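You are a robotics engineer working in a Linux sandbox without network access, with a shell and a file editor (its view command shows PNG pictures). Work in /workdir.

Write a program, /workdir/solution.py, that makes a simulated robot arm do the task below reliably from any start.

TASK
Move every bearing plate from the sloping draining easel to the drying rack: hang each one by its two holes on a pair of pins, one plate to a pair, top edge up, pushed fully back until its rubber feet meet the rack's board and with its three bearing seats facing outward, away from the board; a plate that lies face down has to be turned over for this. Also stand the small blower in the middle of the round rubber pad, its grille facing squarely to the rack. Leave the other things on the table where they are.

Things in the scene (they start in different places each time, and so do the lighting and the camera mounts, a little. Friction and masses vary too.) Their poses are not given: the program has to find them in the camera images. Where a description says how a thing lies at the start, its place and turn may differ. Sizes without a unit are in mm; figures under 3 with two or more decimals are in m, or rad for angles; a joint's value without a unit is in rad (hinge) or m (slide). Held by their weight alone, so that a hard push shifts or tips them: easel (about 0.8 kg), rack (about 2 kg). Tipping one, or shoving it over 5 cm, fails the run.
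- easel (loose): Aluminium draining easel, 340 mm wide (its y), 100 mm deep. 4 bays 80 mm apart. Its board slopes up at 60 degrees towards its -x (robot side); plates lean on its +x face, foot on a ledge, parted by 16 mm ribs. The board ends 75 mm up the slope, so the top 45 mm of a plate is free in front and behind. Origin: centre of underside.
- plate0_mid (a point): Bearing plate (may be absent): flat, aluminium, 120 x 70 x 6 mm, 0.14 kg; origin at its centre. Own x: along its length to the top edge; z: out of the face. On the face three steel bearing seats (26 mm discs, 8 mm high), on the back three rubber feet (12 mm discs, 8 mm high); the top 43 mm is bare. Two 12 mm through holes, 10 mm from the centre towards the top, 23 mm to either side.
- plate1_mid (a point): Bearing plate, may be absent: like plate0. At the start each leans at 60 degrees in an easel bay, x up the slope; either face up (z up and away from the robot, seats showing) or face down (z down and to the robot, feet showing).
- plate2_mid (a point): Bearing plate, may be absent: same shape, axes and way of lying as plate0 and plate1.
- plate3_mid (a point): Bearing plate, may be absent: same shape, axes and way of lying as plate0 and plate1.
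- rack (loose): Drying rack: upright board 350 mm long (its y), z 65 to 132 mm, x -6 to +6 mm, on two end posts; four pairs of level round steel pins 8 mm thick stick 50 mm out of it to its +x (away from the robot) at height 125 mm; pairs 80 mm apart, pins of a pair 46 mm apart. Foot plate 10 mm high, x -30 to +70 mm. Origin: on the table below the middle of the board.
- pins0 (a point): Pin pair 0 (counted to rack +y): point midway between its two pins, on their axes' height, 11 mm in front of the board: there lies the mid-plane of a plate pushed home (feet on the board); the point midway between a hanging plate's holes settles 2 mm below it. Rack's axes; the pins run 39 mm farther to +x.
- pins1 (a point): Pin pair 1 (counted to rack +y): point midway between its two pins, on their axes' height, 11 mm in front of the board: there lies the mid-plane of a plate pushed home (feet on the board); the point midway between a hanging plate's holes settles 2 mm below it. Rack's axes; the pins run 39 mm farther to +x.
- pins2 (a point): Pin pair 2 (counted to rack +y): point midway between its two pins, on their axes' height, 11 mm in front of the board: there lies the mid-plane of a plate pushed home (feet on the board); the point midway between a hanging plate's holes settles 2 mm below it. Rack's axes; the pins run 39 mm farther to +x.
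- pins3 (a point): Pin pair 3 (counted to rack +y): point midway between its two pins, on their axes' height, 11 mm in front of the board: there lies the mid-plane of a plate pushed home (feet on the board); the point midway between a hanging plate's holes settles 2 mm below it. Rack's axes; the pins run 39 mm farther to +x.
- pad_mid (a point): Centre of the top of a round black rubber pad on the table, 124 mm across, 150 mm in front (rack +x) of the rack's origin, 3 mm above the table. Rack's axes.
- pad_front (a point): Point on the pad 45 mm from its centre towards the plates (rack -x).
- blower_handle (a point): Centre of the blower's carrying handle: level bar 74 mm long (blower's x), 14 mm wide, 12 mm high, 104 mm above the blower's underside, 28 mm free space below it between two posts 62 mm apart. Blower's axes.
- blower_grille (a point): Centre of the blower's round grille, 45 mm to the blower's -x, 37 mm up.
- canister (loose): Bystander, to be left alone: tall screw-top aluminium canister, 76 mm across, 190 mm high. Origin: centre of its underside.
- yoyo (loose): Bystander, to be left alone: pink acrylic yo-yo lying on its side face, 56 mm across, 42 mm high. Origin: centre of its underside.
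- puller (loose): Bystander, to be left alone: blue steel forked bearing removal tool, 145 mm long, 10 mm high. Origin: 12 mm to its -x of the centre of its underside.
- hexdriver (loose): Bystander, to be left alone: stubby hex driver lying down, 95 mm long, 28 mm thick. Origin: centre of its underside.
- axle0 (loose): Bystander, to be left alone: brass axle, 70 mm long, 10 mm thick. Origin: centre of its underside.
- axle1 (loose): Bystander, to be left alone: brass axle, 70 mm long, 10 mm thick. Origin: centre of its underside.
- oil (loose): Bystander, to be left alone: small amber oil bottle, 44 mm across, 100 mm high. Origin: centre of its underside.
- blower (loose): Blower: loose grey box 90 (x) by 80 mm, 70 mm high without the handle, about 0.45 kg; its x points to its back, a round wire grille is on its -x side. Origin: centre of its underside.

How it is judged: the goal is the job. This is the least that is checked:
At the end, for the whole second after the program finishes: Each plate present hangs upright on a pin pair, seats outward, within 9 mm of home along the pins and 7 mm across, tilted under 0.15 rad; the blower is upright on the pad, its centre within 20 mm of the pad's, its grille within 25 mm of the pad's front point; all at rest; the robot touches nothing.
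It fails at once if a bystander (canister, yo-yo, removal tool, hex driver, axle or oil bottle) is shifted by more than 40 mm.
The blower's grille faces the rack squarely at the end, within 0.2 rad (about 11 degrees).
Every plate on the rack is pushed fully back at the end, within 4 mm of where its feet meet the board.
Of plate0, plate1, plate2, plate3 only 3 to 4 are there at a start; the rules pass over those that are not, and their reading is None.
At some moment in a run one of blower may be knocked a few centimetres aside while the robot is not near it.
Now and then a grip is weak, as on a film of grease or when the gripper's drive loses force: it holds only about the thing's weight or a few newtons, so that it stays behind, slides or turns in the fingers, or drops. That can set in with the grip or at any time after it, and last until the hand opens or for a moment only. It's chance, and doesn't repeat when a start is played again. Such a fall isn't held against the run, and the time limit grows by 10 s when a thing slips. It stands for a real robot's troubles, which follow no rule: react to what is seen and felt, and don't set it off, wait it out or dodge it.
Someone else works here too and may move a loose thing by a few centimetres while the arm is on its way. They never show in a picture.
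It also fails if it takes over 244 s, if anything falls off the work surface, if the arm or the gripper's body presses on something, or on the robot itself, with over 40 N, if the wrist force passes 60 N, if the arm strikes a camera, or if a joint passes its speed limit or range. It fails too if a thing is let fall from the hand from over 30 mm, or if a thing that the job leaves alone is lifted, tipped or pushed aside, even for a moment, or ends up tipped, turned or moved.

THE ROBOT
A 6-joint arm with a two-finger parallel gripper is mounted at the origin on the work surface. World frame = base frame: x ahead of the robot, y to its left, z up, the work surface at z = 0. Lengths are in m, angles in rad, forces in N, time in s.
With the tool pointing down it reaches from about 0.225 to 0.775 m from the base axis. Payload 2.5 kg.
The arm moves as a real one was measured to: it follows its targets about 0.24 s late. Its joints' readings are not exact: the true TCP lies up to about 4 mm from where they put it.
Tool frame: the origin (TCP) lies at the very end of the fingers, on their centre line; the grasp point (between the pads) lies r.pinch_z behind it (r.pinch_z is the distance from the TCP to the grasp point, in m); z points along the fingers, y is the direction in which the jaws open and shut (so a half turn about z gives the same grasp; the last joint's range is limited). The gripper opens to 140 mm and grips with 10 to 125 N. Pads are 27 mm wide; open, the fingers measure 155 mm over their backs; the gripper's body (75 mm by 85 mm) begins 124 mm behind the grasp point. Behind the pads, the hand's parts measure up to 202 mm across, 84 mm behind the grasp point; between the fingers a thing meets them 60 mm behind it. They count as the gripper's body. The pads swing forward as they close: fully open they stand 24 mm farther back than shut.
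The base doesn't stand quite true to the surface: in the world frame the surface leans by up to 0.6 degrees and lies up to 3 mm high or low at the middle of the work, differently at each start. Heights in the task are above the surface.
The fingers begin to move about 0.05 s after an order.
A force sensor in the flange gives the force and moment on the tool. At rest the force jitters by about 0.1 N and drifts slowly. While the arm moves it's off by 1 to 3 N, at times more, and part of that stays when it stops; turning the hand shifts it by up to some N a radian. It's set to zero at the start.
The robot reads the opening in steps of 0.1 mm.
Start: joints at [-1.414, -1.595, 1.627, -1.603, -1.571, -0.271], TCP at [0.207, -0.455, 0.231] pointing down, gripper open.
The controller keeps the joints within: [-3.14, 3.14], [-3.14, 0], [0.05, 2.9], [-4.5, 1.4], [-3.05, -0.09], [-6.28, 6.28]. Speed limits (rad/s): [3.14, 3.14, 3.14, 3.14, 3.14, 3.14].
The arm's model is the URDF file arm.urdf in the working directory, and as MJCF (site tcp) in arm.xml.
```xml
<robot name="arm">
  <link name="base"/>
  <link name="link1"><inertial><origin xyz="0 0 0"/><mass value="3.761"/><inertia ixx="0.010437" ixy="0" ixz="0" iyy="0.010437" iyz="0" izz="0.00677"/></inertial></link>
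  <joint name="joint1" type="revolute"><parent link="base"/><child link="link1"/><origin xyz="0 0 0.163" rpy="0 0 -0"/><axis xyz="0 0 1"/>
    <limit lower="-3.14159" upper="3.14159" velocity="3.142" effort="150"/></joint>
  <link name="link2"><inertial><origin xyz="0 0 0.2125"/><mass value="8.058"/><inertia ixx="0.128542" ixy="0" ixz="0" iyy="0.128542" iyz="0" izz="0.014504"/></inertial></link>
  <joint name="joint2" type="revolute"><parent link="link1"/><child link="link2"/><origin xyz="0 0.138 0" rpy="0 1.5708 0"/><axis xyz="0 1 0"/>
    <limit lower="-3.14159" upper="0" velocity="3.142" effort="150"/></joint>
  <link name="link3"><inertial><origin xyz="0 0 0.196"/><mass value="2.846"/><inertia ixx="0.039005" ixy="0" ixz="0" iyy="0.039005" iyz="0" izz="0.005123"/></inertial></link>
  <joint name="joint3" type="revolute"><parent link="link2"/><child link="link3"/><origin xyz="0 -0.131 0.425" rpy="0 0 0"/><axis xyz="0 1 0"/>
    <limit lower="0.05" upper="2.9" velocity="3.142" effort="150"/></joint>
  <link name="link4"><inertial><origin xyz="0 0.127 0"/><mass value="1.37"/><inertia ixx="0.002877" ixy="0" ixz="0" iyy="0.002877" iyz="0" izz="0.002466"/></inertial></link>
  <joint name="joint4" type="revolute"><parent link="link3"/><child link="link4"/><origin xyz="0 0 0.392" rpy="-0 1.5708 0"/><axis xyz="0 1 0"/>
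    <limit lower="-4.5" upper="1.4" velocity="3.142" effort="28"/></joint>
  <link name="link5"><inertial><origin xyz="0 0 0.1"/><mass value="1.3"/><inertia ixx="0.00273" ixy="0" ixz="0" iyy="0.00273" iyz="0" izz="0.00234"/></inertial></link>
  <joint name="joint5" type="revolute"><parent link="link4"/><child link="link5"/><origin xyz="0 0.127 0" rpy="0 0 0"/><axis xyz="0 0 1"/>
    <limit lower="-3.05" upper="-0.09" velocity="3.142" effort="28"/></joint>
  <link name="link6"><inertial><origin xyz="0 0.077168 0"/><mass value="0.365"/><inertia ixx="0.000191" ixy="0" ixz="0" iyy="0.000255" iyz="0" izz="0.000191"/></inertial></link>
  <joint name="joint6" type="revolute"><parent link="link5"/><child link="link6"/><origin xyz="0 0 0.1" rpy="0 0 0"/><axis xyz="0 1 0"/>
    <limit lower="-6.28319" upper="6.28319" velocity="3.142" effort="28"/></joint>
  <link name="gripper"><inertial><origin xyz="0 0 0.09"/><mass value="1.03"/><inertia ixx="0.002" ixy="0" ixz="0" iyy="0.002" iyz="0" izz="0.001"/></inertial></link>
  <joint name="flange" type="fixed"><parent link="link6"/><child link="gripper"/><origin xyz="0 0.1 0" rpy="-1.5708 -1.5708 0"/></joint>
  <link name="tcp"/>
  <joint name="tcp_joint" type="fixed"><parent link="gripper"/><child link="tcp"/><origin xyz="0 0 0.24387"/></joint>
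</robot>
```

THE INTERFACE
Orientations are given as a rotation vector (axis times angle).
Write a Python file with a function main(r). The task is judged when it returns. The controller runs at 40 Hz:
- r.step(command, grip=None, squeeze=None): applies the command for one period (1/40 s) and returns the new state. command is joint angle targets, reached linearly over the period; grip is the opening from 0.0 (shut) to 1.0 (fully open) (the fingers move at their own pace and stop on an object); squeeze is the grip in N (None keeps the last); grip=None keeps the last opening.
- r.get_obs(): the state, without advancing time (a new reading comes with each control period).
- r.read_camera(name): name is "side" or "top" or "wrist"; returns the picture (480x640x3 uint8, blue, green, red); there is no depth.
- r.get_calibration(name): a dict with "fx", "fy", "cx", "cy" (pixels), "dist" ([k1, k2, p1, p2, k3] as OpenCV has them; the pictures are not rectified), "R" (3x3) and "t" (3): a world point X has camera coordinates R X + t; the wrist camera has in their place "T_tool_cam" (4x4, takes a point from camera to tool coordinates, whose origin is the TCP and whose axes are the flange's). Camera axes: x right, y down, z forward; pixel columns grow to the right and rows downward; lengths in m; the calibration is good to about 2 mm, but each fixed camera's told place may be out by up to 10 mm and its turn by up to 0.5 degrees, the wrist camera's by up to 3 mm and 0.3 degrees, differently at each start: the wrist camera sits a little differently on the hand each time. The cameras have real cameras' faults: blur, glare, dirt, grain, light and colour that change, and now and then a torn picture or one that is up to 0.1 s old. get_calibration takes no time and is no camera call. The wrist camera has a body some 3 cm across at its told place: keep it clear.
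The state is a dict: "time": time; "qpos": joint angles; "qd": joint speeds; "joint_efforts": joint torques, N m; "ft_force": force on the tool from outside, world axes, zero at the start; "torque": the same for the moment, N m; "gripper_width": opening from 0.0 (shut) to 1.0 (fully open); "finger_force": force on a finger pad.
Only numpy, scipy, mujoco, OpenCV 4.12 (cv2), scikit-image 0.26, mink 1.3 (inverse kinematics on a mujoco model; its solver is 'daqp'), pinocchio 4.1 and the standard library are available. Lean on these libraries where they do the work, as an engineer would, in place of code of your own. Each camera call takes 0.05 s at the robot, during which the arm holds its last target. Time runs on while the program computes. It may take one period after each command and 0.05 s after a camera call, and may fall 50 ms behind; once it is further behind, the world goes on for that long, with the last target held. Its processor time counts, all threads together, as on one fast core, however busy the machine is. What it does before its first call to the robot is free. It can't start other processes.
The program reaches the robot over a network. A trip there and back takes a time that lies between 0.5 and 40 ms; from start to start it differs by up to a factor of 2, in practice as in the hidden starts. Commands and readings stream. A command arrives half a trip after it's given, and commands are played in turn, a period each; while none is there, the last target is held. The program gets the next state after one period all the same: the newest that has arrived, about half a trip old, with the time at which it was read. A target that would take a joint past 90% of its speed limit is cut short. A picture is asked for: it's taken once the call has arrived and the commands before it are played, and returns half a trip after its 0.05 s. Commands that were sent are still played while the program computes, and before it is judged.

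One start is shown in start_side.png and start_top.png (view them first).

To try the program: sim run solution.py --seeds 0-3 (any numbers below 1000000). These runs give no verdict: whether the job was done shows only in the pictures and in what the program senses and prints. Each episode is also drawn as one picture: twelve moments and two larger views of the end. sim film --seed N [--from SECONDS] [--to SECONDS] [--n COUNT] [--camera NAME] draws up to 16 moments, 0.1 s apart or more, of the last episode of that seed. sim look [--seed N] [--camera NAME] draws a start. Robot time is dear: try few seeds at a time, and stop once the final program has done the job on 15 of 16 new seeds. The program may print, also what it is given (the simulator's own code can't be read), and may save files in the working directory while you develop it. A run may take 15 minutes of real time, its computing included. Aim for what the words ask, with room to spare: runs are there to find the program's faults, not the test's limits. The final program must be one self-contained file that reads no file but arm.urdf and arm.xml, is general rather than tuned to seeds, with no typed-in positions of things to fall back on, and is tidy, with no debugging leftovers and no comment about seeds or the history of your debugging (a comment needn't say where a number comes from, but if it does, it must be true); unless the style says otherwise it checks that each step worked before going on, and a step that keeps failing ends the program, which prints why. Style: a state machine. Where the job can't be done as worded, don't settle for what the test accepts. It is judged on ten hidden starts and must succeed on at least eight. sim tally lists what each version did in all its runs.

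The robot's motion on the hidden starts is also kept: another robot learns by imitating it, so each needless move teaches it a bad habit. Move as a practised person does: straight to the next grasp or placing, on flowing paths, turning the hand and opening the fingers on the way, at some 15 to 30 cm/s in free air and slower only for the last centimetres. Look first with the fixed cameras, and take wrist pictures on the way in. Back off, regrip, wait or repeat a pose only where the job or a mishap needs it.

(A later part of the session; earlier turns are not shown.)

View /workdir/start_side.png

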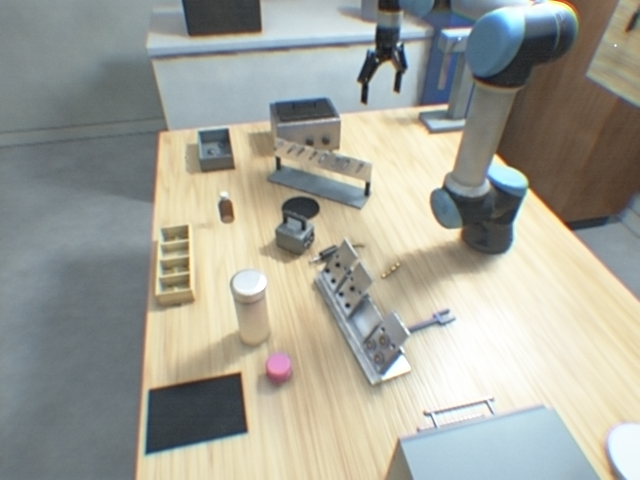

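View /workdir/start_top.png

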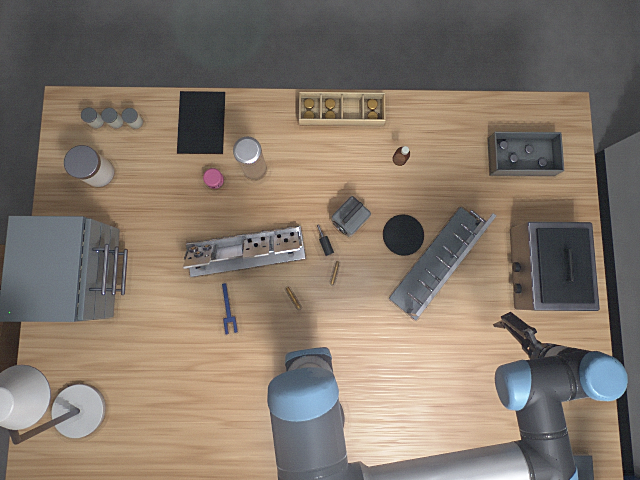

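```bash
cd /workdir; python -c "
from dev import *
for key,t in ((674651,9.4),(375724,1.9)):
  D=run(key); R=[s for s in D['shots'] if s['state']=='align'][0]['rack']
  for q,k,o,st in [l for l in D['log'] if t-1.2<=l[2]['time']<=t+1.3][::4]:
    print('%.2f'%o['time'],st,(apply(inv(R),fk(o['qpos'])[:3,3])*1e3).round(0),(R[:3,:3].T@o['ft_force']).round(1))
D=run(193139); trace(D,76.0,77.6,1)
"
```

```text
8.22 carry_plate [103. 120. 182.] [-0.5  0.2 -2.3]
8.32 align [100. 120. 179.] [ 0.5  0.3 -2. ]
8.43 align [100. 120. 179.] [ 0.7 -0.  -1.5]
8.59 thread [100. 120. 179.] [ 0.8 -0.  -1.7]
8.69 thread [ 99. 120. 178.] [ 1.2 -0.1 -1.2]
8.79 thread [ 94. 121. 173.] [ 1.1 -0.3 -0.4]
8.89 thread [ 87. 122. 164.] [ 0.7  0.3 -1.4]
8.99 thread [ 79. 123. 155.] [-0.1  0.8 -1.1]
9.09 thread [ 71. 124. 147.] [ 0.1  0.1 -2.4]
9.19 thread [ 64. 125. 143.] [ 0.9  0.  -2.8]
9.29 thread [ 59. 125. 142.] [ 0.5 -0.1 -2. ]
9.39 thread [ 56. 125. 142.] [ 0.7  0.1 -1.5]
9.49 thread [ 54. 125. 142.] [ 0.6  0.1 -1.9]
9.59 thread [ 52. 125. 142.] [ 0.5  0.1 -1.8]
9.69 thread [ 49. 125. 142.] [ 1.3 -0.2 -1.8]
9.79 thread [ 44. 125. 142.] [ 0.7  0.1 -1.8]
9.89 thread [ 37. 125. 143.] [ 0.8  0.1 -2.3]
9.99 thread [ 29. 125. 143.] [ 2.2  1.4 -1.2]
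10.09 thread [ 29. 125. 143.] [ 0.1 -0.2 -1.5]
10.19 thread [ 33. 125. 142.] [-0.6  0.2 -1.9]
10.29 thread [ 40. 125. 142.] [ 0.1 -0.4 -2.2]
10.39 thread [ 47. 125. 142.] [ 0.2  0.6 -1.7]
10.49 thread [ 53. 125. 142.] [-0.   0.4 -2. ]
10.59 thread [ 60. 125. 142.] [ 0.3  0.2 -1.9]
10.69 thread [ 66. 125. 143.] [ 1.4  0.2 -2.3]
0.72 look_at_plate [-400.   77.  231.] [-0.8  0.6 -0.5]
0.82 look_at_plate [-375.   83.  230.] [ 0.5  0.3 -1.3]
0.92 look_at_plate [-348.   89.  230.] [ 0.4  0.8 -0.8]
1.02 look_at_plate [-320.   96.  229.] [ 0.5  0.5 -0.5]
1.12 look_at_plate [-293.  103.  229.] [ 0.8 -0.8 -1.5]
1.22 look_at_plate [-266.  109.  228.] [-0.9  0.  -0.8]
1.32 look_at_plate [-238.  116.  227.] [-0.5 -0.   0.1]
1.42 look_at_plate [-211.  123.  227.] [ 0.  -0.8 -0.1]
1.52 look_at_plate [-184.  130.  226.] [-1.5 -0.1 -1.1]
1.62 look_at_plate [-157.  137.  225.] [-0.6 -0.   0.8]
1.72 look_at_plate [-130.  144.  225.] [ 0.1 -1.4  1.1]
1.82 look_at_plate [-102.  150.  224.] [-0.3 -0.7 -0.5]
1.92 look_at_plate [-75. 157. 223.] [-0.7 -1.3 -1.4]
2.02 look_at_plate [-48. 164. 223.] [0.2 0.7 0.4]
2.12 look_at_plate [-21. 171. 222.] [-1.3  0.3  0.5]
2.22 look_at_plate [  6. 178. 222.] [-0.4 -0.5  0.2]
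2.32 look_at_plate [ 33. 185. 221.] [-0.1 -1.5 -0.7]
2.42 look_at_plate [ 60. 191. 221.] [-1.2 -0.5  1.8]
2.52 look_at_plate [ 87. 198. 220.] [-1.2  0.3  0.1]
2.62 look_at_plate [115. 205. 220.] [-0.3 -0.1 -1.5]
2.72 look_at_plate [142. 212. 219.] [ 0.3 -0.7 -0.8]
2.82 look_at_plate [169. 219. 219.] [-0.2 -0.3 -0.4]
2.92 look_at_plate [196. 226. 218.] [-0.5  0.  -1.3]
3.02 look_at_plate [223. 233. 217.] [-1.  -0.6 -0.6]
3.12 look_at_plate [251. 240. 217.] [-0.7  1.1 -0.5]
76.01 place_blower [ 585.8 -136.7   82.9] [-0.1  0.1  0.6] [ 0.3 -2.3  0.1] [-0.06 -0.01 -0.  ] 35.7 0.0
76.03 place_blower [ 585.8 -136.7   83. ] [-0.1  0.1  0.8] [ 0.1 -2.8  0. ] [-0.06 -0.   -0.  ] 35.9 0.0
76.06 place_blower [ 585.8 -136.7   83. ] [-0.1  0.1  1.2] [ 0.2 -2.5  0.3] [-0.06 -0.01 -0.  ] 35.9 0.0
76.08 place_blower [ 585.8 -136.6   83.1] [-0.1  0.   2.1] [ 0.2 -2.6  0.1] [-0.06 -0.02 -0.  ] 35.9 0.0
76.11 place_blower [ 585.8 -136.6   83.2] [-0.1  0.   3.7] [ 0.3 -2.6  0.2] [-0.06 -0.02 -0.  ] 35.9 0.0
76.13 place_blower [ 585.8 -136.6   83.3] [-0.  0.  6.] [-0.1 -2.5 -0. ] [-0.05 -0.02  0.  ] 35.9 0.0
76.16 place_blower [ 585.8 -136.6   83.4] [-0.   0.   8.9] [ 0.2 -2.7 -0.1] [-0.06 -0.02 -0.01] 35.9 0.0
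76.18 place_blower [ 585.7 -136.6   83.7] [ 0.  -0.  12.6] [ 0.1 -2.4 -0.5] [-0.06 -0.01  0.  ] 35.9 0.0
76.21 place_blower [ 585.7 -136.6   84.1] [ 0.1 -0.  16.8] [ 0.  -3.  -0.5] [-0.05 -0.01  0.  ] 35.9 0.0
76.23 place_blower [ 585.7 -136.6   84.7] [ 0.1 -0.1 21.3] [ 0.  -2.8 -0.8] [-0.07 -0.01  0.01] 35.9 0.0
76.26 place_blower [ 585.6 -136.6   85.6] [ 0.2 -0.1 26. ] [ 0.2 -2.5 -0.9] [-0.06  0.   -0.  ] 36.0 0.0
76.28 place_blower [ 585.6 -136.5   87. ] [ 0.2 -0.1 30.6] [ 0.1 -2.  -0.9] [-0.06 -0.01 -0.01] 35.9 0.0
76.31 place_blower [ 585.6 -136.5   88.7] [ 0.3 -0.1 34.8] [-0.6 -2.3 -0.8] [-0.06 -0.01  0.  ] 35.9 0.0
76.33 place_blower [ 585.6 -136.5   90.9] [ 0.3 -0.1 38.6] [-0.7 -2.9 -0.8] [-0.05 -0.01 -0.01] 35.9 0.0
76.36 place_blower [ 585.6 -136.6   93.6] [ 0.3 -0.1 41.7] [-0.7 -3.  -1.3] [-0.05 -0.01 -0.02] 36.0 0.0
76.38 place_blower [ 585.7 -136.6   96.8] [ 0.2 -0.1 44.2] [-0.9 -3.1 -1. ] [-0.05  0.   -0.  ] 36.0 0.0
76.41 place_blower [ 585.7 -136.6  100.4] [ 0.2 -0.1 45.9] [-1.4 -3.4 -1.7] [-0.04 -0.   -0.  ] 36.0 0.0
76.43 place_blower [ 585.8 -136.7  104.3] [ 0.1 -0.  47.1] [-0.8 -3.5 -1.2] [-0.05 -0.   -0.02] 36.0 0.0
76.46 place_blower [ 585.9 -136.7  108.6] [ 0.   0.  47.8] [ 0.1 -2.8 -1.7] [-0.06 -0.01 -0.01] 36.0 0.0
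76.48 place_blower [ 586.1 -136.8  113.2] [-0.1  0.1 48.2] [ 0.3 -2.9 -0.1] [-0.05 -0.01 -0.  ] 36.0 0.0
76.51 place_blower [ 586.2 -136.8  117.9] [-0.2  0.1 48.2] [ 0.7 -2.7 -0.4] [-0.05 -0.   -0.  ] 36.0 0.0
76.53 place_blower [ 586.3 -136.9  122.7] [-0.3  0.1 47.8] [ 0.6 -2.7 -0.2] [-0.05 -0.01 -0.01] 36.0 0.0
76.56 place_blower [ 586.4 -136.9  127.6] [-0.4  0.2 46.9] [ 0.4 -2.3 -0.8] [-0.07 -0.    0.  ] 36.0 0.0
76.58 place_blower [ 586.4 -137.   132.6] [-0.4  0.2 45.3] [-0.1 -2.7 -0.9] [-0.06 -0.01  0.01] 36.0 0.0
76.61 place_blower [ 586.5 -137.   137.5] [-0.5  0.2 42.9] [-0.7 -2.7 -0.1] [-0.06 -0.01 -0.01] 36.0 0.0
76.63 place_blower [ 586.6 -137.   142.4] [-0.6  0.3 39.9] [-0.6 -2.3  0.7] [-0.06 -0.01 -0.  ] 36.0 0.0
76.66 place_blower [ 586.6 -137.   147.2] [-0.6  0.3 36.2] [-0.4 -2.9 -0.3] [-0.05 -0.01 -0.  ] 36.0 0.0
76.68 place_blower [ 586.7 -137.1  151.8] [-0.6  0.3 31.9] [-0.5 -2.3 -0.2] [-0.06 -0.01 -0.  ] 36.0 0.0
76.71 place_blower [ 586.7 -137.1  156.2] [-0.7  0.3 27.3] [ 0.  -1.9  0.9] [-0.06 -0.01  0.  ] 36.0 0.0
76.73 place_blower [ 586.7 -137.1  160.2] [-0.7  0.3 22.6] [ 0.1 -1.8  0.2] [-0.07 -0.01 -0.01] 36.0 0.0
76.76 place_blower [ 586.7 -137.1  163.9] [-0.7  0.3 18. ] [ 0.  -2.2  0.8] [-0.05  0.   -0.01] 36.0 0.0
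76.78 place_blower [ 586.7 -137.1  167.2] [-0.7  0.3 13.7] [-0.2 -2.2  0.8] [-0.05  0.   -0.01] 36.0 0.0
76.81 place_blower [ 586.7 -137.1  169.9] [-0.7  0.3  9.9] [-0.1 -2.5  0.7] [-0.04  0.01 -0.01] 36.0 0.0
76.83 place_blower [ 586.7 -137.   172.2] [-0.6  0.3  6.7] [-0.  -2.7  1.4] [-0.05  0.   -0.01] 36.0 0.0
76.86 place_blower [ 586.6 -137.   174.1] [-0.6  0.3  4.3] [-0.5 -2.9  1. ] [-0.05  0.01 -0.01] 36.0 0.0
76.88 place_blower [ 586.5 -137.   175.4] [-0.5  0.2  2.5] [-0.  -3.   0.7] [-0.04  0.01 -0.01] 36.0 0.0
76.91 place_blower [ 586.5 -137.   176.4] [-0.5  0.2  1.4] [-0.4 -2.4  0.7] [-0.04  0.01 -0.01] 36.0 0.0
76.93 place_blower [ 586.4 -136.9  177.1] [-0.4  0.2  0.7] [-0.1 -2.2  0.5] [-0.05  0.01 -0.01] 36.0 0.0
76.96 place_blower [ 586.3 -136.9  177.5] [-0.3  0.2  0.2] [-0.1 -2.5  0.5] [-0.05  0.02 -0.01] 36.0 0.0
76.98 place_blower [ 586.3 -136.9  177.8] [-0.3  0.1 -0. ] [ 0.  -2.7 -0. ] [-0.05  0.   -0.01] 36.0 0.0
77.01 place_blower [ 586.2 -136.8  177.9] [-0.2  0.1 -0.2] [-0.1 -2.4  0. ] [-0.05  0.   -0.  ] 36.0 0.0
77.03 place_blower [ 586.2 -136.8  178. ] [-0.2  0.1 -0.2] [-0.2 -2.6 -0.3] [-0.05  0.   -0.01] 36.0 0.0
77.06 place_blower [ 586.1 -136.8  178. ] [-0.1  0.1 -0.2] [-0.1 -2.6 -0.4] [-0.06 -0.   -0.01] 36.0 0.0
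```

```bash
cd /workdir; python - <<'E'
s=open('src/b_models.py').read()
s=s.replace('''            parts.append(line((0.070, -0.17, 0.010), (0.070, 0.17, 0.010), X, GREY, 20))
''','''            parts.append(line((0.070, -0.17, 0.010), (0.070, 0.17, 0.010), X, GREY, 20))
            parts += [line((PIN_TIP, y - 0.002, PIN_HEIGHT), (PIN_TIP, y + 0.002, PIN_HEIGHT), X, ANY, 2)
                      for y in PINS]
''')
s=s.replace('''def blower_model(eye):
    handle = box_outline(BLOWER_HANDLE, eye, 0.004)
    handle.kind[:] = DARK
    body = box_outline(BLOWER_BODY, eye, 0.007)
    body.kind[:] = GREY
    return join(handle, pick(body, ~blocked([BLOWER_HANDLE], eye, body.point)))
''','''def blower_model(eye, rim=GREY):
    handle = box_outline(BLOWER_HANDLE, eye, 0.004)
    handle.kind[:] = DARK
    body = box_outline(BLOWER_BODY, eye, 0.007)
    body.kind[:] = rim
    return join(handle, pick(body, ~blocked([BLOWER_HANDLE], eye, body.point)))


def blower_over_pad_model(eye):
    return blower_model(eye, ANY)
''')
s=s.replace('''def easel_model(eye):
    e = outline(EASEL_BOXES, eye, 0.006)
    hidden = blocked([plate_box(bay_pose(b)) for b in range(4)], eye, e.point)
    return pick(e, (e.kind == GREY) & ~hidden)
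''','''def easel_model(eye):
    """The easel's outline against the table, except where plates may hide it."""
    e = outline(EASEL_BOXES, eye, 0.006)
    hidden = blocked([plate_box(bay_pose(b)) for b in range(4)], eye, e.point)
    return pick(e, (e.kind == GREY) & ~hidden)
''')
s=s.replace('''def held_model''','''def lying_model(studs):
    """A plate lying flat, as the top camera sees it, with the studs of the given model."""
    def model(eye):
        rim = box_outline(plate_box(), eye, 0.008)
        rim.kind[:] = GREY
        return join(rim, studs(eye))
    return model


def held_model''')
s=s.replace("TURN_OVER = frame(rx=np.pi)","TURN_OVER = frame(rx=np.pi)\nFLAT = frame(z=0.011)                                                         # plate on table")
open('src/b_models.py','w').write(s)

s=open('src/c_vision.py').read()
a=s.index("def measure_held"); b=s.index("def find_hanging")
s=s[:a]+'''def measure_held(view, expected):
    """Pose in the tool frame of the plate between the fingers, also if it has slid or turned."""
    sigma, windows = (0.005, 0.005, 0.001, 0, 0.005, 0.01), (2, 1.5, 1.5)
    rough = view.search(held_model, turns(expected, 0.01, 0.01), (0.004, 0.006), 0.0005, 0.8, (X, Z))
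    near = view.refine(held_model, rough.pose, sigma, windows, prior=expected)
    slid = view.search(held_model, [near.pose @ frame(-0.016)], (0.006, 0.013), 0.0006, 0.8, (X, Z))
    if near.score < 0.5:
        slid = view.search(held_model, turns(HELD @ frame(-0.012), 0.36, 0.02), (0.03, 0.018), 0.001,
                           0.8, (X, Z))
    slid = view.refine(held_model, slid.pose, sigma, windows)
    return slid if slid.score > near.score + 0.04 else near


'''+s[b:]
a=s.index("def measure_rack")
s=s[:a]+'''def measure_rack(picture, model, expected, height_sigma):
    """The rack's pose from a wrist picture, also if it was moved; score 0 if the pins are unclear."""
    def fit(turn, reach, step, blur):
        rough = picture.search(with_pins(model), turns(expected, turn, 0.03), reach, step, blur)
        sigma = (0.01, 0.01, height_sigma, 0.005, 0.005, 0.05)
        rack = picture.refine(model, rough.pose, sigma)
        pins = centre_on_pins(picture, rack.pose, height_sigma)
        if distance(pins.pose, rack.pose) > 0.0015:
            rack = picture.refine(model, pins.pose, sigma, (2, 1.5))
            pins = centre_on_pins(picture, rack.pose, height_sigma)
        return Fit(pins.pose, min(rack.score, pins.score))
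    return first_good((fit(*a) for a in ((0.03, 0.02, 0.002, 1.2), (0.21, 0.045, 0.003, 2.0))), 0.58)


def find_lying_plate(picture):
    """A plate that lies about on the table, in a top picture."""
    spots = patches(picture, picture.grey, 0.011, (0.07, 0.12), span(np.pi / 2, np.pi / 8), 24)
    fits = []
    for spot, studs in itertools.product(spots, (feet_model, brass_model)):
        model = lying_model(studs)
        poses = [p for side in (1, -1) for p in turns(spot @ FLAT @ frame(rz=side * np.pi / 2), 0.3, 0.15)]
        fits.append((picture.search(model, poses, 0.024, 0.004, 1.2), model))
    fits.sort(key=lambda f: -f[0].score)
    return best_of(picture.refine(model, fit.pose, ON_TABLE) for fit, model in fits[:3])

'''
s=s.replace("score 0 if the pins are unclear","scored by its edges and its pins").replace('''"""The rack's pose from a wrist picture, also if it was moved; scored by its edges and its pins."""''','''"""The rack's pose from a wrist picture, also if it was moved."""''')
open('src/c_vision.py','w').write(s)
s=open('src/b_models.py').read()
s=s.replace("\n# What an edge looks like",'''GRIP_X = 0.028                             # plate x of the fingertips that hold it by its top
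HELD = frame(z=GRIP_X) @ np.array([[0, 1, 0, 0], [0, 0, -1, 0], [-1, 0, 0, 0], [0, 0, 0, 1.0]])

# What an edge looks like''')
open('src/b_models.py','w').write(s)
s=open('src/d_arm.py').read()
s=s.replace('''    def wrist_picture(self):
        """A picture from the hand at rest, with the nearly shut fingers masked out."""
        self.settle()
''','''    def wrist_picture(self, speed=0.004):
        """A picture from the hand once it is slower than speed, with the fingers masked out."""
        self.settle(speed)
''').replace("def settle(self, speed=0.004)","def settle(self, speed)")
open('src/d_arm.py','w').write(s)
E
cat > src/e_job.py <<'E'

# ---------------------------------------------------------------- the job

NARROW = 0.036                             # opening for a plate's top
TRAVEL_Z = 0.215                           # fingertips' height over plates, rack and blower
CARRY_Z = 0.240                            # the same with a plate hanging from them
CAREFUL = 0.045                            # speed at which a fingertip may meet something unharmed
ON_HANDLE = frame(z=0.087) @ frame(rz=np.pi) @ TOOL_DOWN       # tool in blower, camera at the grille
ON_EDGES = frame(0.030, 0, -0.002, ry=0.44) @ frame(rz=np.pi) @ TOOL_DOWN    # tool in a lying plate
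PIN_SEARCH = ((0, 0), (0, 0.003), (0, -0.003), (0.0025, 0), (-0.0025, 0), (0, 0.006), (0, -0.006))


class GiveUp(Exception):
    pass


class Thing:
    """A thing's pose: as the top camera saw it, corrected by what the wrist camera saw."""

    def __init__(self, pose):
        self.seen, self.pose, self.correction = pose, pose, np.eye(4)

    def from_top(self, pose):
        self.seen, self.pose = pose, pose @ self.correction

    def from_wrist(self, pose):
        self.pose = pose
        if distance(pose, self.seen) < 0.025:
            self.correction = inv(self.seen) @ pose


class Job:
    """The state machine: each state is a method that returns the next state."""

    def __init__(self, robot):
        self.arm = Arm(robot)
        self.lookout = self.arm.pose()     # from here the arm hides nothing from the top camera
        self.failures = Counter()
        self.easel = self.rack = None      # Things
        self.blower = self.fallen = None   # poses
        self.rack_height_sigma = 0.004
        self.faces = {}                    # bay -> UP or DOWN, for the plates on the easel
        self.hung = []                     # pin pairs that carry a plate
        self.total = 0                     # plates to hang
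        self.bay = self.pair = None        # where the present plate comes from and goes to
        self.grasp = None                  # tool pose for the next or last grasp
        self.held = None                   # pose of the held plate in the tool frame
        self.aim = None                    # tool position at the pins' tips, as last measured
        self.misses = 0

    def run(self):
        state = self.survey
        while state is not None:
            state = state()

    def failed(self, why, then, limit=4):
        self.failures[why] += 1
        if self.failures[why] > limit:
            raise GiveUp(why)
        print(f"{self.arm.state['time']:.1f} s: {why}; trying again")
        return then

    def bumped(self):
        return np.linalg.norm(self.arm.jolt()) > 7

    def empty(self):
        return self.arm.width() < 0.002

    def rise(self):
        """A first leg that takes the fingers straight up, clear of everything."""
        pose = self.arm.pose()
        return at_height(pose, max(TRAVEL_Z, pose[2, 3])), 0.2

    def reach_in(self, depth):
        """Move to self.grasp, carefully for the last depth; back out again on a bump."""
        before = self.grasp @ frame(z=-depth)
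        if self.arm.move((before, 0.18), (self.grasp, CAREFUL), blend=0.4, stop_if=self.bumped):
            return True
        self.arm.move((self.arm.pose() @ frame(z=-0.03), 0.1), blend=0.2)
        return False

    def let_go(self, opening=NARROW):
        self.arm.fingers(opening)
        self.arm.await_fingers()

    # ---- looking from above

    def survey(self):
        if not self.arm.calibrate_mount():
            return self.failed('fingertips not seen by the wrist camera', self.survey)
        return self.find_things

    def find_things(self):
        picture = self.arm.top_picture()
        rack, easel = find_fixtures(picture)
        if min(rack.score, easel.score) < 0.5:
            return self.failed('rack or easel not found', self.find_things)
        self.rack, self.easel = Thing(rack.pose), Thing(easel.pose)
        self.faces = read_bays(picture, easel.pose)
        self.total = len(self.faces)
        if self.total < 3:
            return self.failed('fewer than three plates seen', self.find_things)
        return self.choose

    def track(self, picture, thing, model):
        fit = relocate(picture, model, thing.seen)
        if fit.score > 0.55:
            thing.from_top(fit.pose)
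        return fit.score > 0.55

    def from_top(self, pose):
        """A pose from the top camera, less the error that camera showed at the rack."""
        return shifted(pose, (self.rack.seen @ self.rack.correction - self.rack.seen)[:3, 3])

    def resurvey(self):
        """After a mishap: get out of the top camera's way and take stock."""
        self.arm.opening = NARROW
        self.arm.move(self.rise(), (self.lookout, FAST))
        picture = self.arm.top_picture()
        if not (self.track(picture, self.easel, easel_model)
                and self.track(picture, self.rack, rack_model(self.hung))):
            return self.failed('easel or rack lost from view', self.resurvey)
        self.faces = read_bays(picture, self.easel.seen)
        return self.choose

    def choose(self):
        if self.faces:
            self.bay = min(self.faces,
                           key=lambda b: distance(self.easel.pose @ bay_pose(b), self.rack.pose))
            self.pair = max(p for p in range(4) if p not in self.hung)
            return self.look_at_plate
        return self.find_fallen if len(self.hung) < self.total else self.find_blower

    # ---- from the easel to the rack

    def look_at_plate(self):
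        """Arrive with the hand already turned so that the seats will face outward at the rack."""
        side = -self.faces[self.bay]
        bay = self.easel.pose @ frame(y=BAYS[self.bay])
        view = level(bay) @ frame(0, -0.02 * side, TRAVEL_Z, rz=side * np.pi / 2) @ TOOL_DOWN
        self.arm.opening = NARROW
        self.arm.move(self.rise(), (view, FAST))
        picture = self.arm.wrist_picture(0.008)
        sigma = (0.01, 0.01, 0, 0, 0, 0.03)
        fit, face = find_plate(picture, [bay], 0.022, LEAN, sigma)
        if fit.score < 0.5:
            fit, face = find_plate(picture, turns(bay, 0.16, 0.08), 0.05, LEAN, sigma)
        if fit.score < 0.45:
            return self.failed('plate not seen in its bay', self.resurvey)
        self.easel.from_wrist(fit.pose @ inv(bay_pose(self.bay)))
        if distance(fit.pose, bay @ LEAN) > 0.035 or face != self.faces[self.bay]:
            self.faces[self.bay] = face
            return self.failed('plate not as expected', self.look_at_plate)
        # The fingers close a little in front of the plate, so as not to press on the easel.
        self.grasp = fit.pose @ frame(z=0.001) @ (np.eye(4) if face == UP else TURN_OVER) @ inv(HELD)
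        return self.grasp_plate

    def grasp_plate(self):
        arm = self.arm
        if not self.reach_in(0.042):
            return self.failed('bumped on the way to the plate', self.look_at_plate)
        view = arm.hand_view(arm.wrist_picture(0.02))
        edge = view.search(top_edge_model, [HELD @ frame(x) for x in span(0.005, 0.0025)],
                           (0.005, 0.006), 0.0005, 0.8)
        if edge.score > 0.4:
            arm.fingers(0.0)
            self.track(arm.top_picture(), self.rack, rack_model(self.hung))
            arm.await_fingers()
            if 0.002 < arm.width() < 0.009:
                self.held, self.aim, self.misses = HELD, None, 0
                return self.carry_plate
            self.let_go()
        arm.move((self.grasp @ frame(z=-0.045), 0.12), blend=0.3)
        return self.failed('plate not between the fingers', self.look_at_plate)

    def tool_for(self, x, y=0.0, z=0.0):
        """Tool pose that puts the held plate's holes on the pins' axes, x from the rack's origin."""
        plate = frame(x, BAYS[self.pair] + y, PIN_HEIGHT - HOLES + z) @ UPRIGHT
        return self.rack.pose @ plate @ inv(self.held)

    def holes(self):
        """The point between the held plate's holes, from the root of the present pair's axis."""
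        point = apply(inv(self.rack.pose) @ self.arm.pose() @ self.held, HOLES * X)
        return point - (0, BAYS[self.pair], PIN_HEIGHT)

    def hover(self):
        return self.tool_for(0.100, z=0.035)

    def carry_plate(self):
        outward = self.easel.pose[:3, 0]
        out = shifted(self.grasp, 0.03 * Z - 0.006 * outward)
        up = at_height(shifted(level(self.grasp), 0.012 * outward), CARRY_Z) @ TOOL_DOWN
        over = at_height(self.tool_for(0.150), CARRY_Z - 0.01)
        if self.arm.move((out, 0.1), (up, 0.22), (over, FAST), (self.hover(), 0.2), stop_if=self.empty):
            del self.faces[self.bay]
            return self.align
        near = distance(self.arm.pose(), self.grasp) < 0.03
        return self.failed('plate slipped from the fingers', self.look_at_plate if near else self.resurvey)

    def see_rack(self, picture):
        fit = measure_rack(picture, rack_model(self.hung, close=True), self.rack.pose,
                           self.rack_height_sigma)
        if fit.score > 0.4:
            self.rack.from_wrist(fit.pose)
            self.rack_height_sigma = 0.0012
        return fit.score > 0.4

    def align(self):
        """Measure the pins and the plate in the fingers in one picture."""
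        picture = self.arm.wrist_picture()
        if self.empty():
            return self.failed('plate slipped from the fingers', self.resurvey)
        if not self.see_rack(picture):
            self.arm.move((shifted(self.arm.pose(), 0.015 * Z), 0.1))
            self.track(self.arm.top_picture(), self.rack, rack_model(self.hung))
            return self.failed('pins not seen', self.align)
        held = measure_held(self.arm.hand_view(picture), self.held)
        if held.score > 0.4:
            self.held = held.pose
        aim = apply(inv(self.rack.pose), self.tool_for(PIN_TIP)[:3, 3])
        aim = self.tool_for(PIN_TIP)[:3, 3]
        if self.aim is not None and np.linalg.norm(aim - self.aim) < 0.002:
            self.misses += 1               # nothing new was seen, so try beside the last aim
        else:
            self.misses = 0
        if self.misses == len(PIN_SEARCH):
            raise GiveUp('the plate does not go onto its pins')
        self.aim = aim
        return self.thread

    def push(self, *legs):
        """Follow legs, then press the plate on towards the board; stop at the first resistance."""
        y, z = PIN_SEARCH[self.misses]
        outward = self.rack.pose[:3, 0]
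        legs += ((PIN_HOME + 0.005, 0.08), (PIN_HOME - 0.004, 0.015))
        self.arm.move(*((self.tool_for(x, y, z), speed) for x, speed in legs), blend=0.3,
                      stop_if=lambda: self.empty() or self.arm.side_force() @ outward > 2.0)

    def thread(self):
        """Slide the plate onto the pins and back until its feet meet the board."""
        tips = PIN_TIP + 0.003
        self.push((tips + 0.013, 0.11), (tips + 0.005, 0.06), (tips - 0.003, 0.025))
        if self.empty():
            return self.failed('plate slipped from the fingers', self.resurvey)
        if self.holes()[0] < PIN_HOME + 0.005 and self.see_rack(self.arm.wrist_picture(0.02)):
            x, y, _ = self.holes()
            if abs(x - PIN_HOME) < 0.003 and abs(y - PIN_SEARCH[self.misses][0]) < 0.005:
                return self.release
        back = shifted(self.arm.pose(), (max(tips - self.holes()[0], 0) + 0.014) * self.rack.pose[:3, 0])
        self.arm.move((back, 0.07), (shifted(back, 0.012 * self.rack.pose[:3, 0] + 0.02 * Z), 0.1),
                      blend=0.3)
        return self.failed('plate did not reach the board', self.align, 16)

    def release(self):
        self.arm.fingers(NARROW)
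        self.hung.append(self.pair)
        if self.faces:
            self.track(self.arm.top_picture(), self.easel, easel_model)
        self.arm.await_fingers()
        return self.choose

    def push_home(self):
        """Take a hanging plate by its top again and push it back to the board."""
        self.hung.remove(self.pair)
        self.arm.opening = NARROW
        self.arm.move(self.rise(), (at_height(self.grasp, TRAVEL_Z), FAST))
        if not self.reach_in(0.042):
            raise GiveUp('cannot reach a plate that hangs off the board')
        self.arm.fingers(0.0)
        self.arm.await_fingers()
        self.held, self.misses = HELD, 0
        self.push()
        self.let_go()
        self.hung.append(self.pair)
        return self.inspect

    # ---- a plate that has fallen goes back onto the easel

    def find_fallen(self):
        if distance(self.arm.pose(), self.lookout) > 0.01:
            return self.resurvey
        fit = find_lying_plate(self.arm.top_picture())
        if fit.score < 0.4:
            return self.failed('fallen plate not found', self.find_fallen, 2)
        self.fallen = self.from_top(fit.pose)
        return self.look_at_fallen

    def look_at_fallen(self):
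        spot = level(self.fallen) @ inv(FLAT)
        self.arm.opening = 0.088
        self.arm.move(self.rise(), (spot @ frame(0.03, 0, TRAVEL_Z - 0.02, rz=np.pi) @ TOOL_DOWN, FAST))
        picture = self.arm.wrist_picture()
        fit, face = find_plate(picture, turns(spot, 0.16, 0.08), 0.02, FLAT,
                               (0.01, 0.01, 0.003, 0.05, 0.05, 0.1))
        if fit.score < 0.45:
            return self.failed('fallen plate not seen from the hand', self.resurvey, 2)
        self.fallen, self.grasp = fit.pose, fit.pose @ ON_EDGES
        self.bay = 1
        self.faces[self.bay] = face
        return self.grasp_fallen

    def grasp_fallen(self):
        """Feel for the table with the fingertips, then close just above it on the long edges."""
        arm = self.arm
        touch = shifted(self.grasp, 0.008 * Z)
        arm.move((shifted(self.grasp, 0.09 * Z), 0.2), (shifted(self.grasp, 0.02 * Z), 0.1), (touch, 0.03),
                 (shifted(self.grasp, -0.014 * Z), 0.018), stop_if=lambda: arm.pose()[2, 3] < 0.1
                 and arm.jolt()[2] > 4)
        self.grasp = shifted(arm.pose(), 0.005 * Z)
        arm.move((self.grasp, 0.03), blend=0.15)
        arm.fingers(0.0)
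        arm.await_fingers()
        if not 0.064 < arm.width() < 0.074:
            self.let_go(0.088)
            del self.faces[self.bay]
            return self.failed('fallen plate missed', self.resurvey, 2)
        self.held = inv(arm.pose()) @ self.fallen
        self.held[1, 3] = 0
        return self.return_fallen

    def return_fallen(self):
        arm = self.arm

        def tool_at(up, out):
            return self.easel.pose @ bay_pose(self.bay) @ frame(up, 0, out) @ inv(self.held)

        def lost():
            return arm.width() < 0.06
        above = tool_at(0.045, 0.035)
        if arm.move((at_height(self.grasp, 0.17), 0.18), (at_height(above, TRAVEL_Z + 0.02), 0.25),
                    (above, 0.15), stop_if=lost):
            picture = arm.wrist_picture()
            rough = picture.search(easel_model, turns(self.easel.pose, 0.04, 0.02), 0.012, 0.0015, 1.2)
            fit = picture.refine(easel_model, rough.pose, (0.005, 0.005, 0, 0, 0, 0.03))
            if fit.score > 0.4:
                self.easel.from_wrist(fit.pose)
            arm.move((tool_at(0.02, 0.003), 0.08), (tool_at(0.008, 0.002), 0.05),
                     (tool_at(-0.008, 0.002), 0.018), blend=0.3,
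                     stop_if=lambda: lost() or arm.jolt()[2] > 3.5)
        if lost():
            return self.failed('plate slipped from the fingers', self.resurvey)
        self.let_go(0.088)
        arm.move((arm.pose() @ frame(z=-0.05), 0.12), self.rise())
        return self.look_at_plate

    # ---- the blower

    def find_blower(self):
        fit = find_blower(self.arm.top_picture())
        if fit.score < 0.55:
            return self.failed('blower not found', self.resurvey)
        # The end towards the robot is looked at first.
        away = fit.pose[:3, 0] @ fit.pose[:3, 3] > 0
        self.blower = self.from_top(fit.pose @ frame(rz=0 if away else np.pi))
        return self.look_at_blower

    def look_at_blower(self):
        self.arm.opening = 0.046
        view = self.blower @ frame(z=0.195) @ frame(ry=-0.35) @ frame(rz=np.pi) @ TOOL_DOWN
        self.arm.move(self.rise(), (view, FAST))
        picture = self.arm.wrist_picture(0.02)
        fit = first_good((picture.refine(model, picture.search(
            model, turns(self.blower, turn, 0.06), reach, 0.003, 2.0).pose, (0.01, 0.01, 0.002, 0, 0, 0.1))
            for model, reach, turn in ((blower_model, 0.018, 0.06), (blower_over_pad_model, 0.018, 0.06),
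                                       (blower_model, 0.07, 0.48))), 0.5)
        if fit.score < 0.4:
            return self.failed('blower not seen from the hand', self.resurvey)
        self.blower = fit.pose
        self.grasp = fit.pose @ ON_HANDLE
        return self.grasp_blower

    def grasp_blower(self):
        arm = self.arm
        if not self.reach_in(0.034):
            return self.failed('bumped on the way to the blower', self.look_at_blower)
        arm.squeeze = 60.0
        arm.fingers(0.0)
        self.track(arm.top_picture(), self.rack, rack_model(self.hung))
        arm.await_fingers()
        if not 0.008 < arm.width() < 0.018:
            self.let_go(0.046)
            return self.failed('handle missed', self.look_at_blower)
        return self.carry_blower

    def on_pad(self):
        return self.rack.pose @ frame(PAD_OFFSET, 0, 0.003)

    def carry_blower(self):
        lifted = shifted(self.grasp, 0.06 * Z)
        over = shifted(self.on_pad() @ ON_HANDLE, 0.055 * Z)
        if self.arm.move((lifted, 0.18), (over, 0.25), (shifted(over, -0.02 * Z), 0.12), stop_if=self.empty):
            return self.place_blower
        return self.blower_slipped

    def blower_slipped(self):
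        self.let_go(0.046)
        near = distance(self.arm.pose(), self.grasp) < 0.03
        return self.failed('blower slipped from the fingers', self.look_at_blower if near else self.resurvey)

    def place_blower(self):
        arm = self.arm
        picture = arm.wrist_picture(0.03)
        self.see_rack(picture)
        view = copy.copy(picture)
        view.pose = arm.mount
        held = inv(ON_HANDLE)
        rough = view.search(blower_over_pad_model, [held @ frame(z=z) for z in (0, -0.007, -0.014, -0.021)],
                            (0.024, 0.002), 0.002, 2.0)
        fit = view.refine(blower_over_pad_model, rough.pose, (0.01, 0.002, 0.005, 0, 0, 0.01))
        if fit.score > 0.4:
            held = fit.pose
        goal = self.on_pad() @ inv(held)
        arm.move((shifted(goal, 0.016 * Z), 0.09), (shifted(goal, 0.007 * Z), 0.04),
                 (shifted(goal, -0.012 * Z), 0.016), blend=0.3,
                 stop_if=lambda: self.empty() or arm.jolt()[2] > 3)
        if self.empty():
            return self.blower_slipped
        self.let_go(0.046)
        return self.inspect

    def inspect(self):
        """One picture from over the pad shows the rack, the plates and the blower."""
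        view = self.on_pad() @ frame(-0.005, 0, 0.105) @ ON_HANDLE
        if distance(self.arm.pose(), view) < 0.04:
            self.arm.move((view, 0.2))
        else:
            self.arm.move(self.rise(), (at_height(view, TRAVEL_Z), FAST), (view, 0.15))
        picture = self.arm.wrist_picture(0.01)
        if not self.see_rack(picture):
            return self.failed('rack not seen at the last check', self.inspect)
        for pair in self.hung:
            plate = find_hanging(picture, self.rack.pose, pair)
            if plate.score > 0.6 and apply(inv(self.rack.pose), plate.pose[:3, 3])[0] > PIN_HOME + 0.0035:
                self.pair, self.grasp = pair, plate.pose @ inv(HELD)
                return self.failed('a plate hangs off the board', self.push_home)
        rough = picture.search(blower_over_pad_model, turns(self.on_pad(), 0.18, 0.06), 0.024, 0.003, 2.0)
        fit = picture.refine(blower_over_pad_model, rough.pose, (0.01, 0.01, 0, 0, 0, 0.1))
        if fit.score < 0.35:
            return self.failed('blower not seen on the pad', self.resurvey)
        error = inv(self.on_pad()) @ fit.pose
        if distance(error, np.eye(4)) > 0.010 or abs(yaw_of(error)) > 0.1:
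            self.blower = fit.pose
            return self.failed('blower stands off the middle of the pad', self.look_at_blower)
        print(f'Done: {len(self.hung)} plates hung, blower on its pad.')
        return None


def main(r):
    try:
        Job(r).run()
    except GiveUp as why:
        print(f'Stopped: {why}.')
E
sed -i '/aim = apply(inv(self.rack.pose), self.tool_for/d' src/e_job.py
python - <<'E'
s=open('devtail.py').read()
s=s.replace("_spy('centre_on_pins'","_spy('measure_rack',lambda v,p,m,r,*a:f'{v.score:.2f} d={_xy(inv(r)@v.pose)} tilt {np.degrees(v.pose[2,:2])}')\n_spy('find_hanging',lambda v,p,r,*a:f'{v.score:.2f} {_xy(inv(r)@v.pose)[0]}')\n_spy('find_lying_plate',lambda v,*a:f'{v.score:.2f} {_xy(v.pose)}')\n_spy('find_blower',lambda v,*a:f'{v.score:.2f} {_xy(v.pose)}')\n#")
s=s.replace("PROBE=False","PROBE=False\nBACK=False\nDROP=None\nFIRST=False")
s=s.replace("            state=state()\n","""            if BACK and R.state=='grasp_blower':
                a.move((job.blower@frame(z=.195)@frame(ry=.35)@TOOL_DOWN,.2)); R.state='back'; a.wrist_picture(); a.move((job.blower@frame(z=.195)@frame(ry=-.35)@frame(rz=np.pi)@TOOL_DOWN,.2)); R.state='grasp_blower'
            state=state()
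""")
open('devtail.py','w').write(s)
E
cat >> build.sh <<'E'
sed 's/^BACK=False/BACK=True/' devsol.py > devback.py
E
sh build.sh; sim run devback.py --seeds 4-5,8-9 > out.txt 2>&1 || true; grep -v -E "choose|carry_plate|thread|look_at_plate|grasp_plate" out.txt
```

```text
seed 4: ran (52.22 s, 0.89 s of it while the program computed)
  peaks (forces smoothed over 0.04 s; joint_speed as a share of its limit): {'wrist_N': 14.82, 'joint_speed': 0.68}
  printed:
    0.0 survey w=140.0 f=0 
    0.0 find_things w=140.0 f=0 
          find_plate 0.85 face -1 d=[ 6.4  4.5 -0.   0.3]
    9.0 align w=4.5 f=42 
          measure_rack 0.74 d=[ 6.6 -9.4  1.1  0.7] tilt [0.6 0.1]
          measure_held 0.76 [-2.8 -1.2  0.1 -0.2]
          measure_rack 0.70 d=[-0.8 -0.6  1.   0.2] tilt [-0.56  0.19]
    11.1 release w=4.5 f=42 x=16.4
          find_plate 0.66 face 1 d=[-1.8 -0.9 -0.  -0. ]
    20.5 align w=4.5 f=41 
          measure_rack 0.83 d=[ 0.8  1.2 -0.7 -0.3] tilt [0.04 0.24]
          measure_held 0.82 [-1.9  0.1  0.1  0. ]
          measure_rack 0.66 d=[-0.4 -0.5  0.4  0.1] tilt [-0.55  0.28]
    22.6 release w=4.5 f=41 x=16.2
          find_plate 0.67 face 1 d=[-0.7  0.1 -0.   0.1]
    32.9 align w=4.5 f=42 
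          measure_rack 0.71 d=[ 0.8  0.4 -0.6 -0.1] tilt [-0.02  0.22]
          measure_held 0.67 [-1.3  0.3  0.1  0.3]
          measure_rack 0.74 d=[-0.5 -0.7  0.8 -0.2] tilt [-0.36  0.15]
    35.1 release w=4.5 f=42 x=17.0
    35.3 find_blower w=35.5 f=0 
          find_blower 0.74 [652.7  77.8  -0.   31. ]
    35.3 look_at_blower w=35.5 f=0 
    38.2 grasp_blower w=46.0 f=0 
    45.5 carry_blower w=11.6 f=62 
    47.9 place_blower w=11.5 f=61 
          measure_rack 0.73 d=[ 0.5  2.1 -0.3  0. ] tilt [0.44 0.26]
    49.4 inspect w=45.8 f=0 
          measure_rack 0.71 d=[0.1 0.  1.3 0.1] tilt [-0.    0.52]
          find_hanging 0.54 18.0
          find_hanging 0.73 17.9
          find_hanging 0.73 17.6
    Done: 3 plates hung, blower on its pad.
    key 549604
seed 5: ran (62.03 s, 0.75 s of it while the program computed)
  peaks (forces smoothed over 0.04 s; joint_speed as a share of its limit): {'wrist_N': 18.51, 'joint_speed': 0.66}; upsets: ['blower knocked at 19.8 s']
  printed:
    0.0 survey w=140.0 f=0 
    0.0 find_things w=140.0 f=0 
          find_plate 0.74 face 1 d=[-0.5  2.5 -0.   1.3]
    8.3 align w=4.4 f=42 
          measure_rack 0.75 d=[ 2.5 -5.9 -4.4  0.4] tilt [0.38 0.04]
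          measure_held 0.87 [-4.5 -1.1 -0.   0. ]
          measure_rack 0.74 d=[-0.8 -0.6 -1.4  0. ] tilt [0.14 0.09]
    10.5 release w=4.4 f=42 x=17.1
          find_plate 0.75 face -1 d=[ 0.8  2.8 -0.  -0.2]
    19.0 align w=4.4 f=41 
          measure_rack 0.83 d=[ 1.2  0.6 -0.6 -0. ] tilt [0.38 0.1 ]
          measure_held 0.84 [-2.9 -0.7  0.2 -0.6]
          measure_rack 0.69 d=[ 0.2 -0.4  0.2  0.1] tilt [0.16 0.17]
    21.1 release w=4.4 f=41 x=16.5
          find_plate 0.75 face -1 d=[ 0.7 -3.1 -0.  -0.9]
    30.5 align w=4.5 f=42 
          measure_rack 0.74 d=[ 0.2  1.2  0.1 -0.1] tilt [0.2  0.41]
          measure_held 0.84 [-1.1 -0.5  0.1 -0.5]
          measure_rack 0.77 d=[ 0.4 -0.6 -0.3 -0.2] tilt [0.02 0.28]
    32.6 release w=4.5 f=41 x=16.2
          find_plate 0.77 face 1 d=[-0.9 -3.9 -0.   0.5]
    43.2 align w=4.5 f=42 
          measure_rack 0.80 d=[ 0.4  0.6 -0.4  0.1] tilt [0.14 0.24]
          measure_held 0.84 [-0.9 -0.7  0.1  0.1]
          measure_rack 0.74 d=[ 0.3 -0.3 -0.4 -0. ] tilt [-0.12  0.29]
    45.3 release w=4.5 f=42 x=16.3
    45.5 find_blower w=35.7 f=0 
          find_blower 0.71 [783.9 -62.9  -0.  -25.6]
    45.5 look_at_blower w=35.7 f=0 
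    48.6 grasp_blower w=46.0 f=0 
    55.9 carry_blower w=11.9 f=60 
    58.0 place_blower w=11.9 f=59 
          measure_rack 0.69 d=[-1.6  1.5  0.3  0.2] tilt [0.43 0.63]
    59.3 inspect w=45.4 f=0 
          measure_rack 0.75 d=[-0.3 -0.4  1.9 -0. ] tilt [0.47 0.56]
          find_hanging 0.74 18.5
          find_hanging 0.93 17.8
          find_hanging 0.92 17.5
          find_hanging 0.69 17.6
    Done: 4 plates hung, blower on its pad.
    key 289813
seed 8: ran (79.68 s, 0.48 s of it while the program computed)
  peaks (forces smoothed over 0.04 s; joint_speed as a share of its limit): {'wrist_N': 24.06, 'joint_speed': 0.68}; upsets: ['rack was moved 16 mm at 9.9 s', 'blower knocked at 23.8 s']
  printed:
    0.0 survey w=140.0 f=0 
    0.0 find_things w=140.0 f=0 
          find_plate 0.74 face -1 d=[-1.3  8.  -0.  -0.8]
    8.2 align w=4.4 f=42 
          measure_rack 0.81 d=[ 5.9  3.7 -1.8  0.3] tilt [0.38 0.09]
          measure_held 0.84 [-2.7  0.3  0.1 -0.7]
          measure_rack 0.72 d=[-15.8  -1.1  -1.4  -0. ] tilt [-0.17  0.17]
    11.8 s: plate did not reach the board; trying again
    11.8 align w=4.4 f=42 
          measure_rack 0.83 d=[-0.1  0.2  0.2  0.1] tilt [0.12 0.03]
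          measure_held 0.80 [-3.   0.2  0.4 -0.8]
          measure_rack 0.76 d=[-0.9  0.1  0.4 -0.1] tilt [-0.2   0.08]
    13.8 release w=4.4 f=42 x=17.2
          find_plate 0.63 face 1 d=[-2.9 -3.7 -0.   0.8]
    21.3 align w=4.1 f=43 
          measure_rack 0.84 d=[16.8  0.5  0.3  0. ] tilt [-0.01  0.01]
          measure_held 0.80 [-6.6  0.1 -0.   0.3]
    23.1 s: plate did not reach the board; trying again
    23.1 align w=4.1 f=43 
          measure_rack 0.83 d=[-2.1  0.  -0.2  0.3] tilt [0.16 0.03]
          measure_held 0.78 [-6.7  0.  -0.   0.3]
    24.9 s: plate did not reach the board; trying again
    24.9 align w=4.1 f=43 
          measure_rack 0.81 d=[-2.4 -0.2 -0.   0.4] tilt [0.19 0.03]
          measure_held 0.77 [-6.9  0.  -0.   0.3]
    26.6 s: plate did not reach the board; trying again
    26.6 align w=4.1 f=43 
          measure_rack 0.82 d=[-2.3 -0.3 -0.1  0.3] tilt [0.22 0.01]
          measure_held 0.79 [-6.8  0.  -0.   0.3]
    28.4 s: plate did not reach the board; trying again
    28.4 align w=4.1 f=43 
          measure_rack 0.83 d=[-2.5 -0.2  0.1  0.3] tilt [0.19 0.02]
          measure_held 0.77 [-6.8  0.   0.   0.3]
    30.1 s: plate did not reach the board; trying again
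    30.1 align w=4.1 f=43 
          measure_rack 0.82 d=[-2.5 -0.2  0.   0.4] tilt [0.19 0.02]
          measure_held 0.78 [-6.9 -0.   0.   0.3]
    31.9 s: plate did not reach the board; trying again
    31.9 align w=4.1 f=43 
          measure_rack 0.82 d=[-2.4 -0.2 -0.1  0.3] tilt [0.19 0.02]
          measure_held 0.78 [-6.5  0.1  0.   0.3]
    33.6 s: plate did not reach the board; trying again
    33.6 align w=4.1 f=43 
          measure_rack 0.84 d=[-2.6 -0.2  0.1  0.4] tilt [0.19 0.03]
          measure_held 0.78 [-6.   0.2  0.   0.3]
    35.4 s: plate did not reach the board; trying again
    35.4 align w=4.1 f=43 
          measure_rack 0.83 d=[-1.7 -0.2  0.   0.3] tilt [0.19 0.02]
          measure_held 0.76 [-6.6  0.1  0.1  0.3]
    37.1 s: plate did not reach the board; trying again
    37.1 align w=4.1 f=43 
          measure_rack 0.83 d=[-2.7 -0.1  0.   0.3] tilt [0.17 0.07]
          measure_held 0.78 [-6.4  0.1  0.   0.3]
    38.9 s: plate did not reach the board; trying again
    38.9 align w=4.1 f=43 
          measure_rack 0.83 d=[-1.6 -0.3  0.   0.3] tilt [0.2  0.04]
          measure_held 0.78 [-6.2  0.1  0.   0.3]
          measure_rack 0.76 d=[-0.1 -0.4 -0.1 -0.1] tilt [-0.16  0.04]
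    40.8 release w=4.1 f=43 x=16.8
          find_plate 0.75 face -1 d=[ 0.6  4.7 -0.   0.1]
    49.2 align w=4.4 f=42 
          measure_rack 0.72 d=[23.8  1.3  0.3 -3.2] tilt [-0.1   0.12]
          measure_held 0.72 [-3.  -0.3  0.2 -0.7]
          measure_rack 0.76 d=[ 0.1  0.2  1.  -0.3] tilt [-0.26  0.16]
    51.2 release w=4.4 f=41 x=16.9
          find_plate 0.60 face 1 d=[-2.7 -5.4 -0.   0.1]
    60.6 align w=4.3 f=42 
          measure_rack 0.78 d=[ 1.1 -0.2 -0.5 -0. ] tilt [-0.06  0.  ]
          measure_held 0.77 [-3.  -0.1 -0.2 -0. ]
          measure_rack 0.74 d=[-0.9 -0.8 -0.4  0.2] tilt [-0.28  0.07]
    62.7 release w=4.3 f=42 x=16.7
    62.9 find_blower w=35.4 f=0 
          find_blower 0.86 [744.5  95.8  -0.  -14.9]
    62.9 look_at_blower w=35.4 f=0 
    65.9 grasp_blower w=46.0 f=0 
    73.2 carry_blower w=11.8 f=60 
    75.7 place_blower w=11.8 f=60 
          measure_rack 0.65 d=[-0.3  2.3 -0.9 -0.2] tilt [-0.18 -0.06]
    76.9 inspect w=45.8 f=0 
          measure_rack 0.74 d=[-0.1  0.7  2.5  0.1] tilt [0.22 0.27]
          find_hanging 0.67 18.4
          find_hanging 0.60 18.4
          find_hanging 0.72 18.3
          find_hanging 0.52 18.3
    Done: 4 plates hung, blower on its pad.
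    key 749199
seed 9: ran (59.19 s, 0.48 s of it while the program computed)
  peaks (forces smoothed over 0.04 s; joint_speed as a share of its limit): {'wrist_N': 13.61, 'joint_speed': 0.72}; upsets: ['blower knocked at 40.0 s']
  printed:
    0.0 survey w=140.0 f=0 
    0.0 find_things w=140.0 f=0 
          find_plate 0.67 face 1 d=[-11.7  -1.9  -0.    0.2]
    8.2 align w=4.3 f=42 
          measure_rack 0.81 d=[-6.9  5.4  0.1  0.1] tilt [ 0.01 -0.03]
          measure_held 0.82 [-5.2 -1.3 -0.  -0.2]
          measure_rack 0.66 d=[-0.6 -0.3  0.1  0.1] tilt [-0.74  0.03]
    10.3 release w=4.3 f=42 x=16.6
          find_plate 0.66 face -1 d=[-0.   6.2 -0.   0.1]
    18.5 align w=4.3 f=42 
          measure_rack 0.82 d=[ 1.2  0.7 -0.4 -0.1] tilt [-0.36 -0.  ]
          measure_held 0.71 [-3.4 -0.7  0.4 -0.2]
          measure_rack 0.64 d=[-0.4 -0.5  0.5  0.1] tilt [-0.77  0.03]
    20.6 release w=4.3 f=42 x=16.4
          find_plate 0.68 face -1 d=[-0.  -0.9 -0.   0. ]
    29.5 align w=4.3 f=42 
          measure_rack 0.72 d=[ 0.8 -0.2 -0.8  0.1] tilt [-0.54 -0.14]
          measure_held 0.79 [-6.6 -1.6  0.5 -0.1]
          measure_rack 0.68 d=[ 0.1 -0.7 -0.1 -0.2] tilt [-0.74 -0.24]
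    31.6 release w=4.3 f=41 x=16.4
          find_plate 0.60 face 1 d=[-1.3 -2.9 -0.  -0.9]
    41.3 align w=4.2 f=42 
          measure_rack 0.74 d=[ 0.7 -0.3 -0.   0.1] tilt [-0.6 -0.4]
          measure_held 0.76 [-5.1 -0.5 -0.2 -0. ]
          measure_rack 0.70 d=[-0.2 -0.2 -0.6 -0.1] tilt [-0.84 -0.31]
    43.4 release w=4.2 f=42 x=16.2
    43.7 find_blower w=35.7 f=0 
          find_blower 0.75 [ 621.6 -128.4   -0.    16.8]
    43.7 look_at_blower w=35.7 f=0 
    46.2 grasp_blower w=46.0 f=0 
    53.5 carry_blower w=11.7 f=60 
    55.0 place_blower w=11.7 f=60 
          measure_rack 0.71 d=[-1.7  3.   1.6 -0. ] tilt [-0.36  0.04]
    56.5 inspect w=45.4 f=0 
          measure_rack 0.71 d=[-0.2  0.2  0.2  0. ] tilt [-0.42  0.14]
          find_hanging 0.72 17.9
          find_hanging 0.89 17.8
          find_hanging 0.85 17.6
          find_hanging 0.50 17.4
    Done: 4 plates hung, blower on its pad.
    key 761655
seed 4 drawn, picture: /workdir/pics/film_39_4.png
seed 5 drawn, picture: /workdir/pics/film_39_5.png
seed 8 drawn, picture: /workdir/pics/film_39_8.png
seed 9 drawn, picture: /workdir/pics/film_39_9.png
4 run
```

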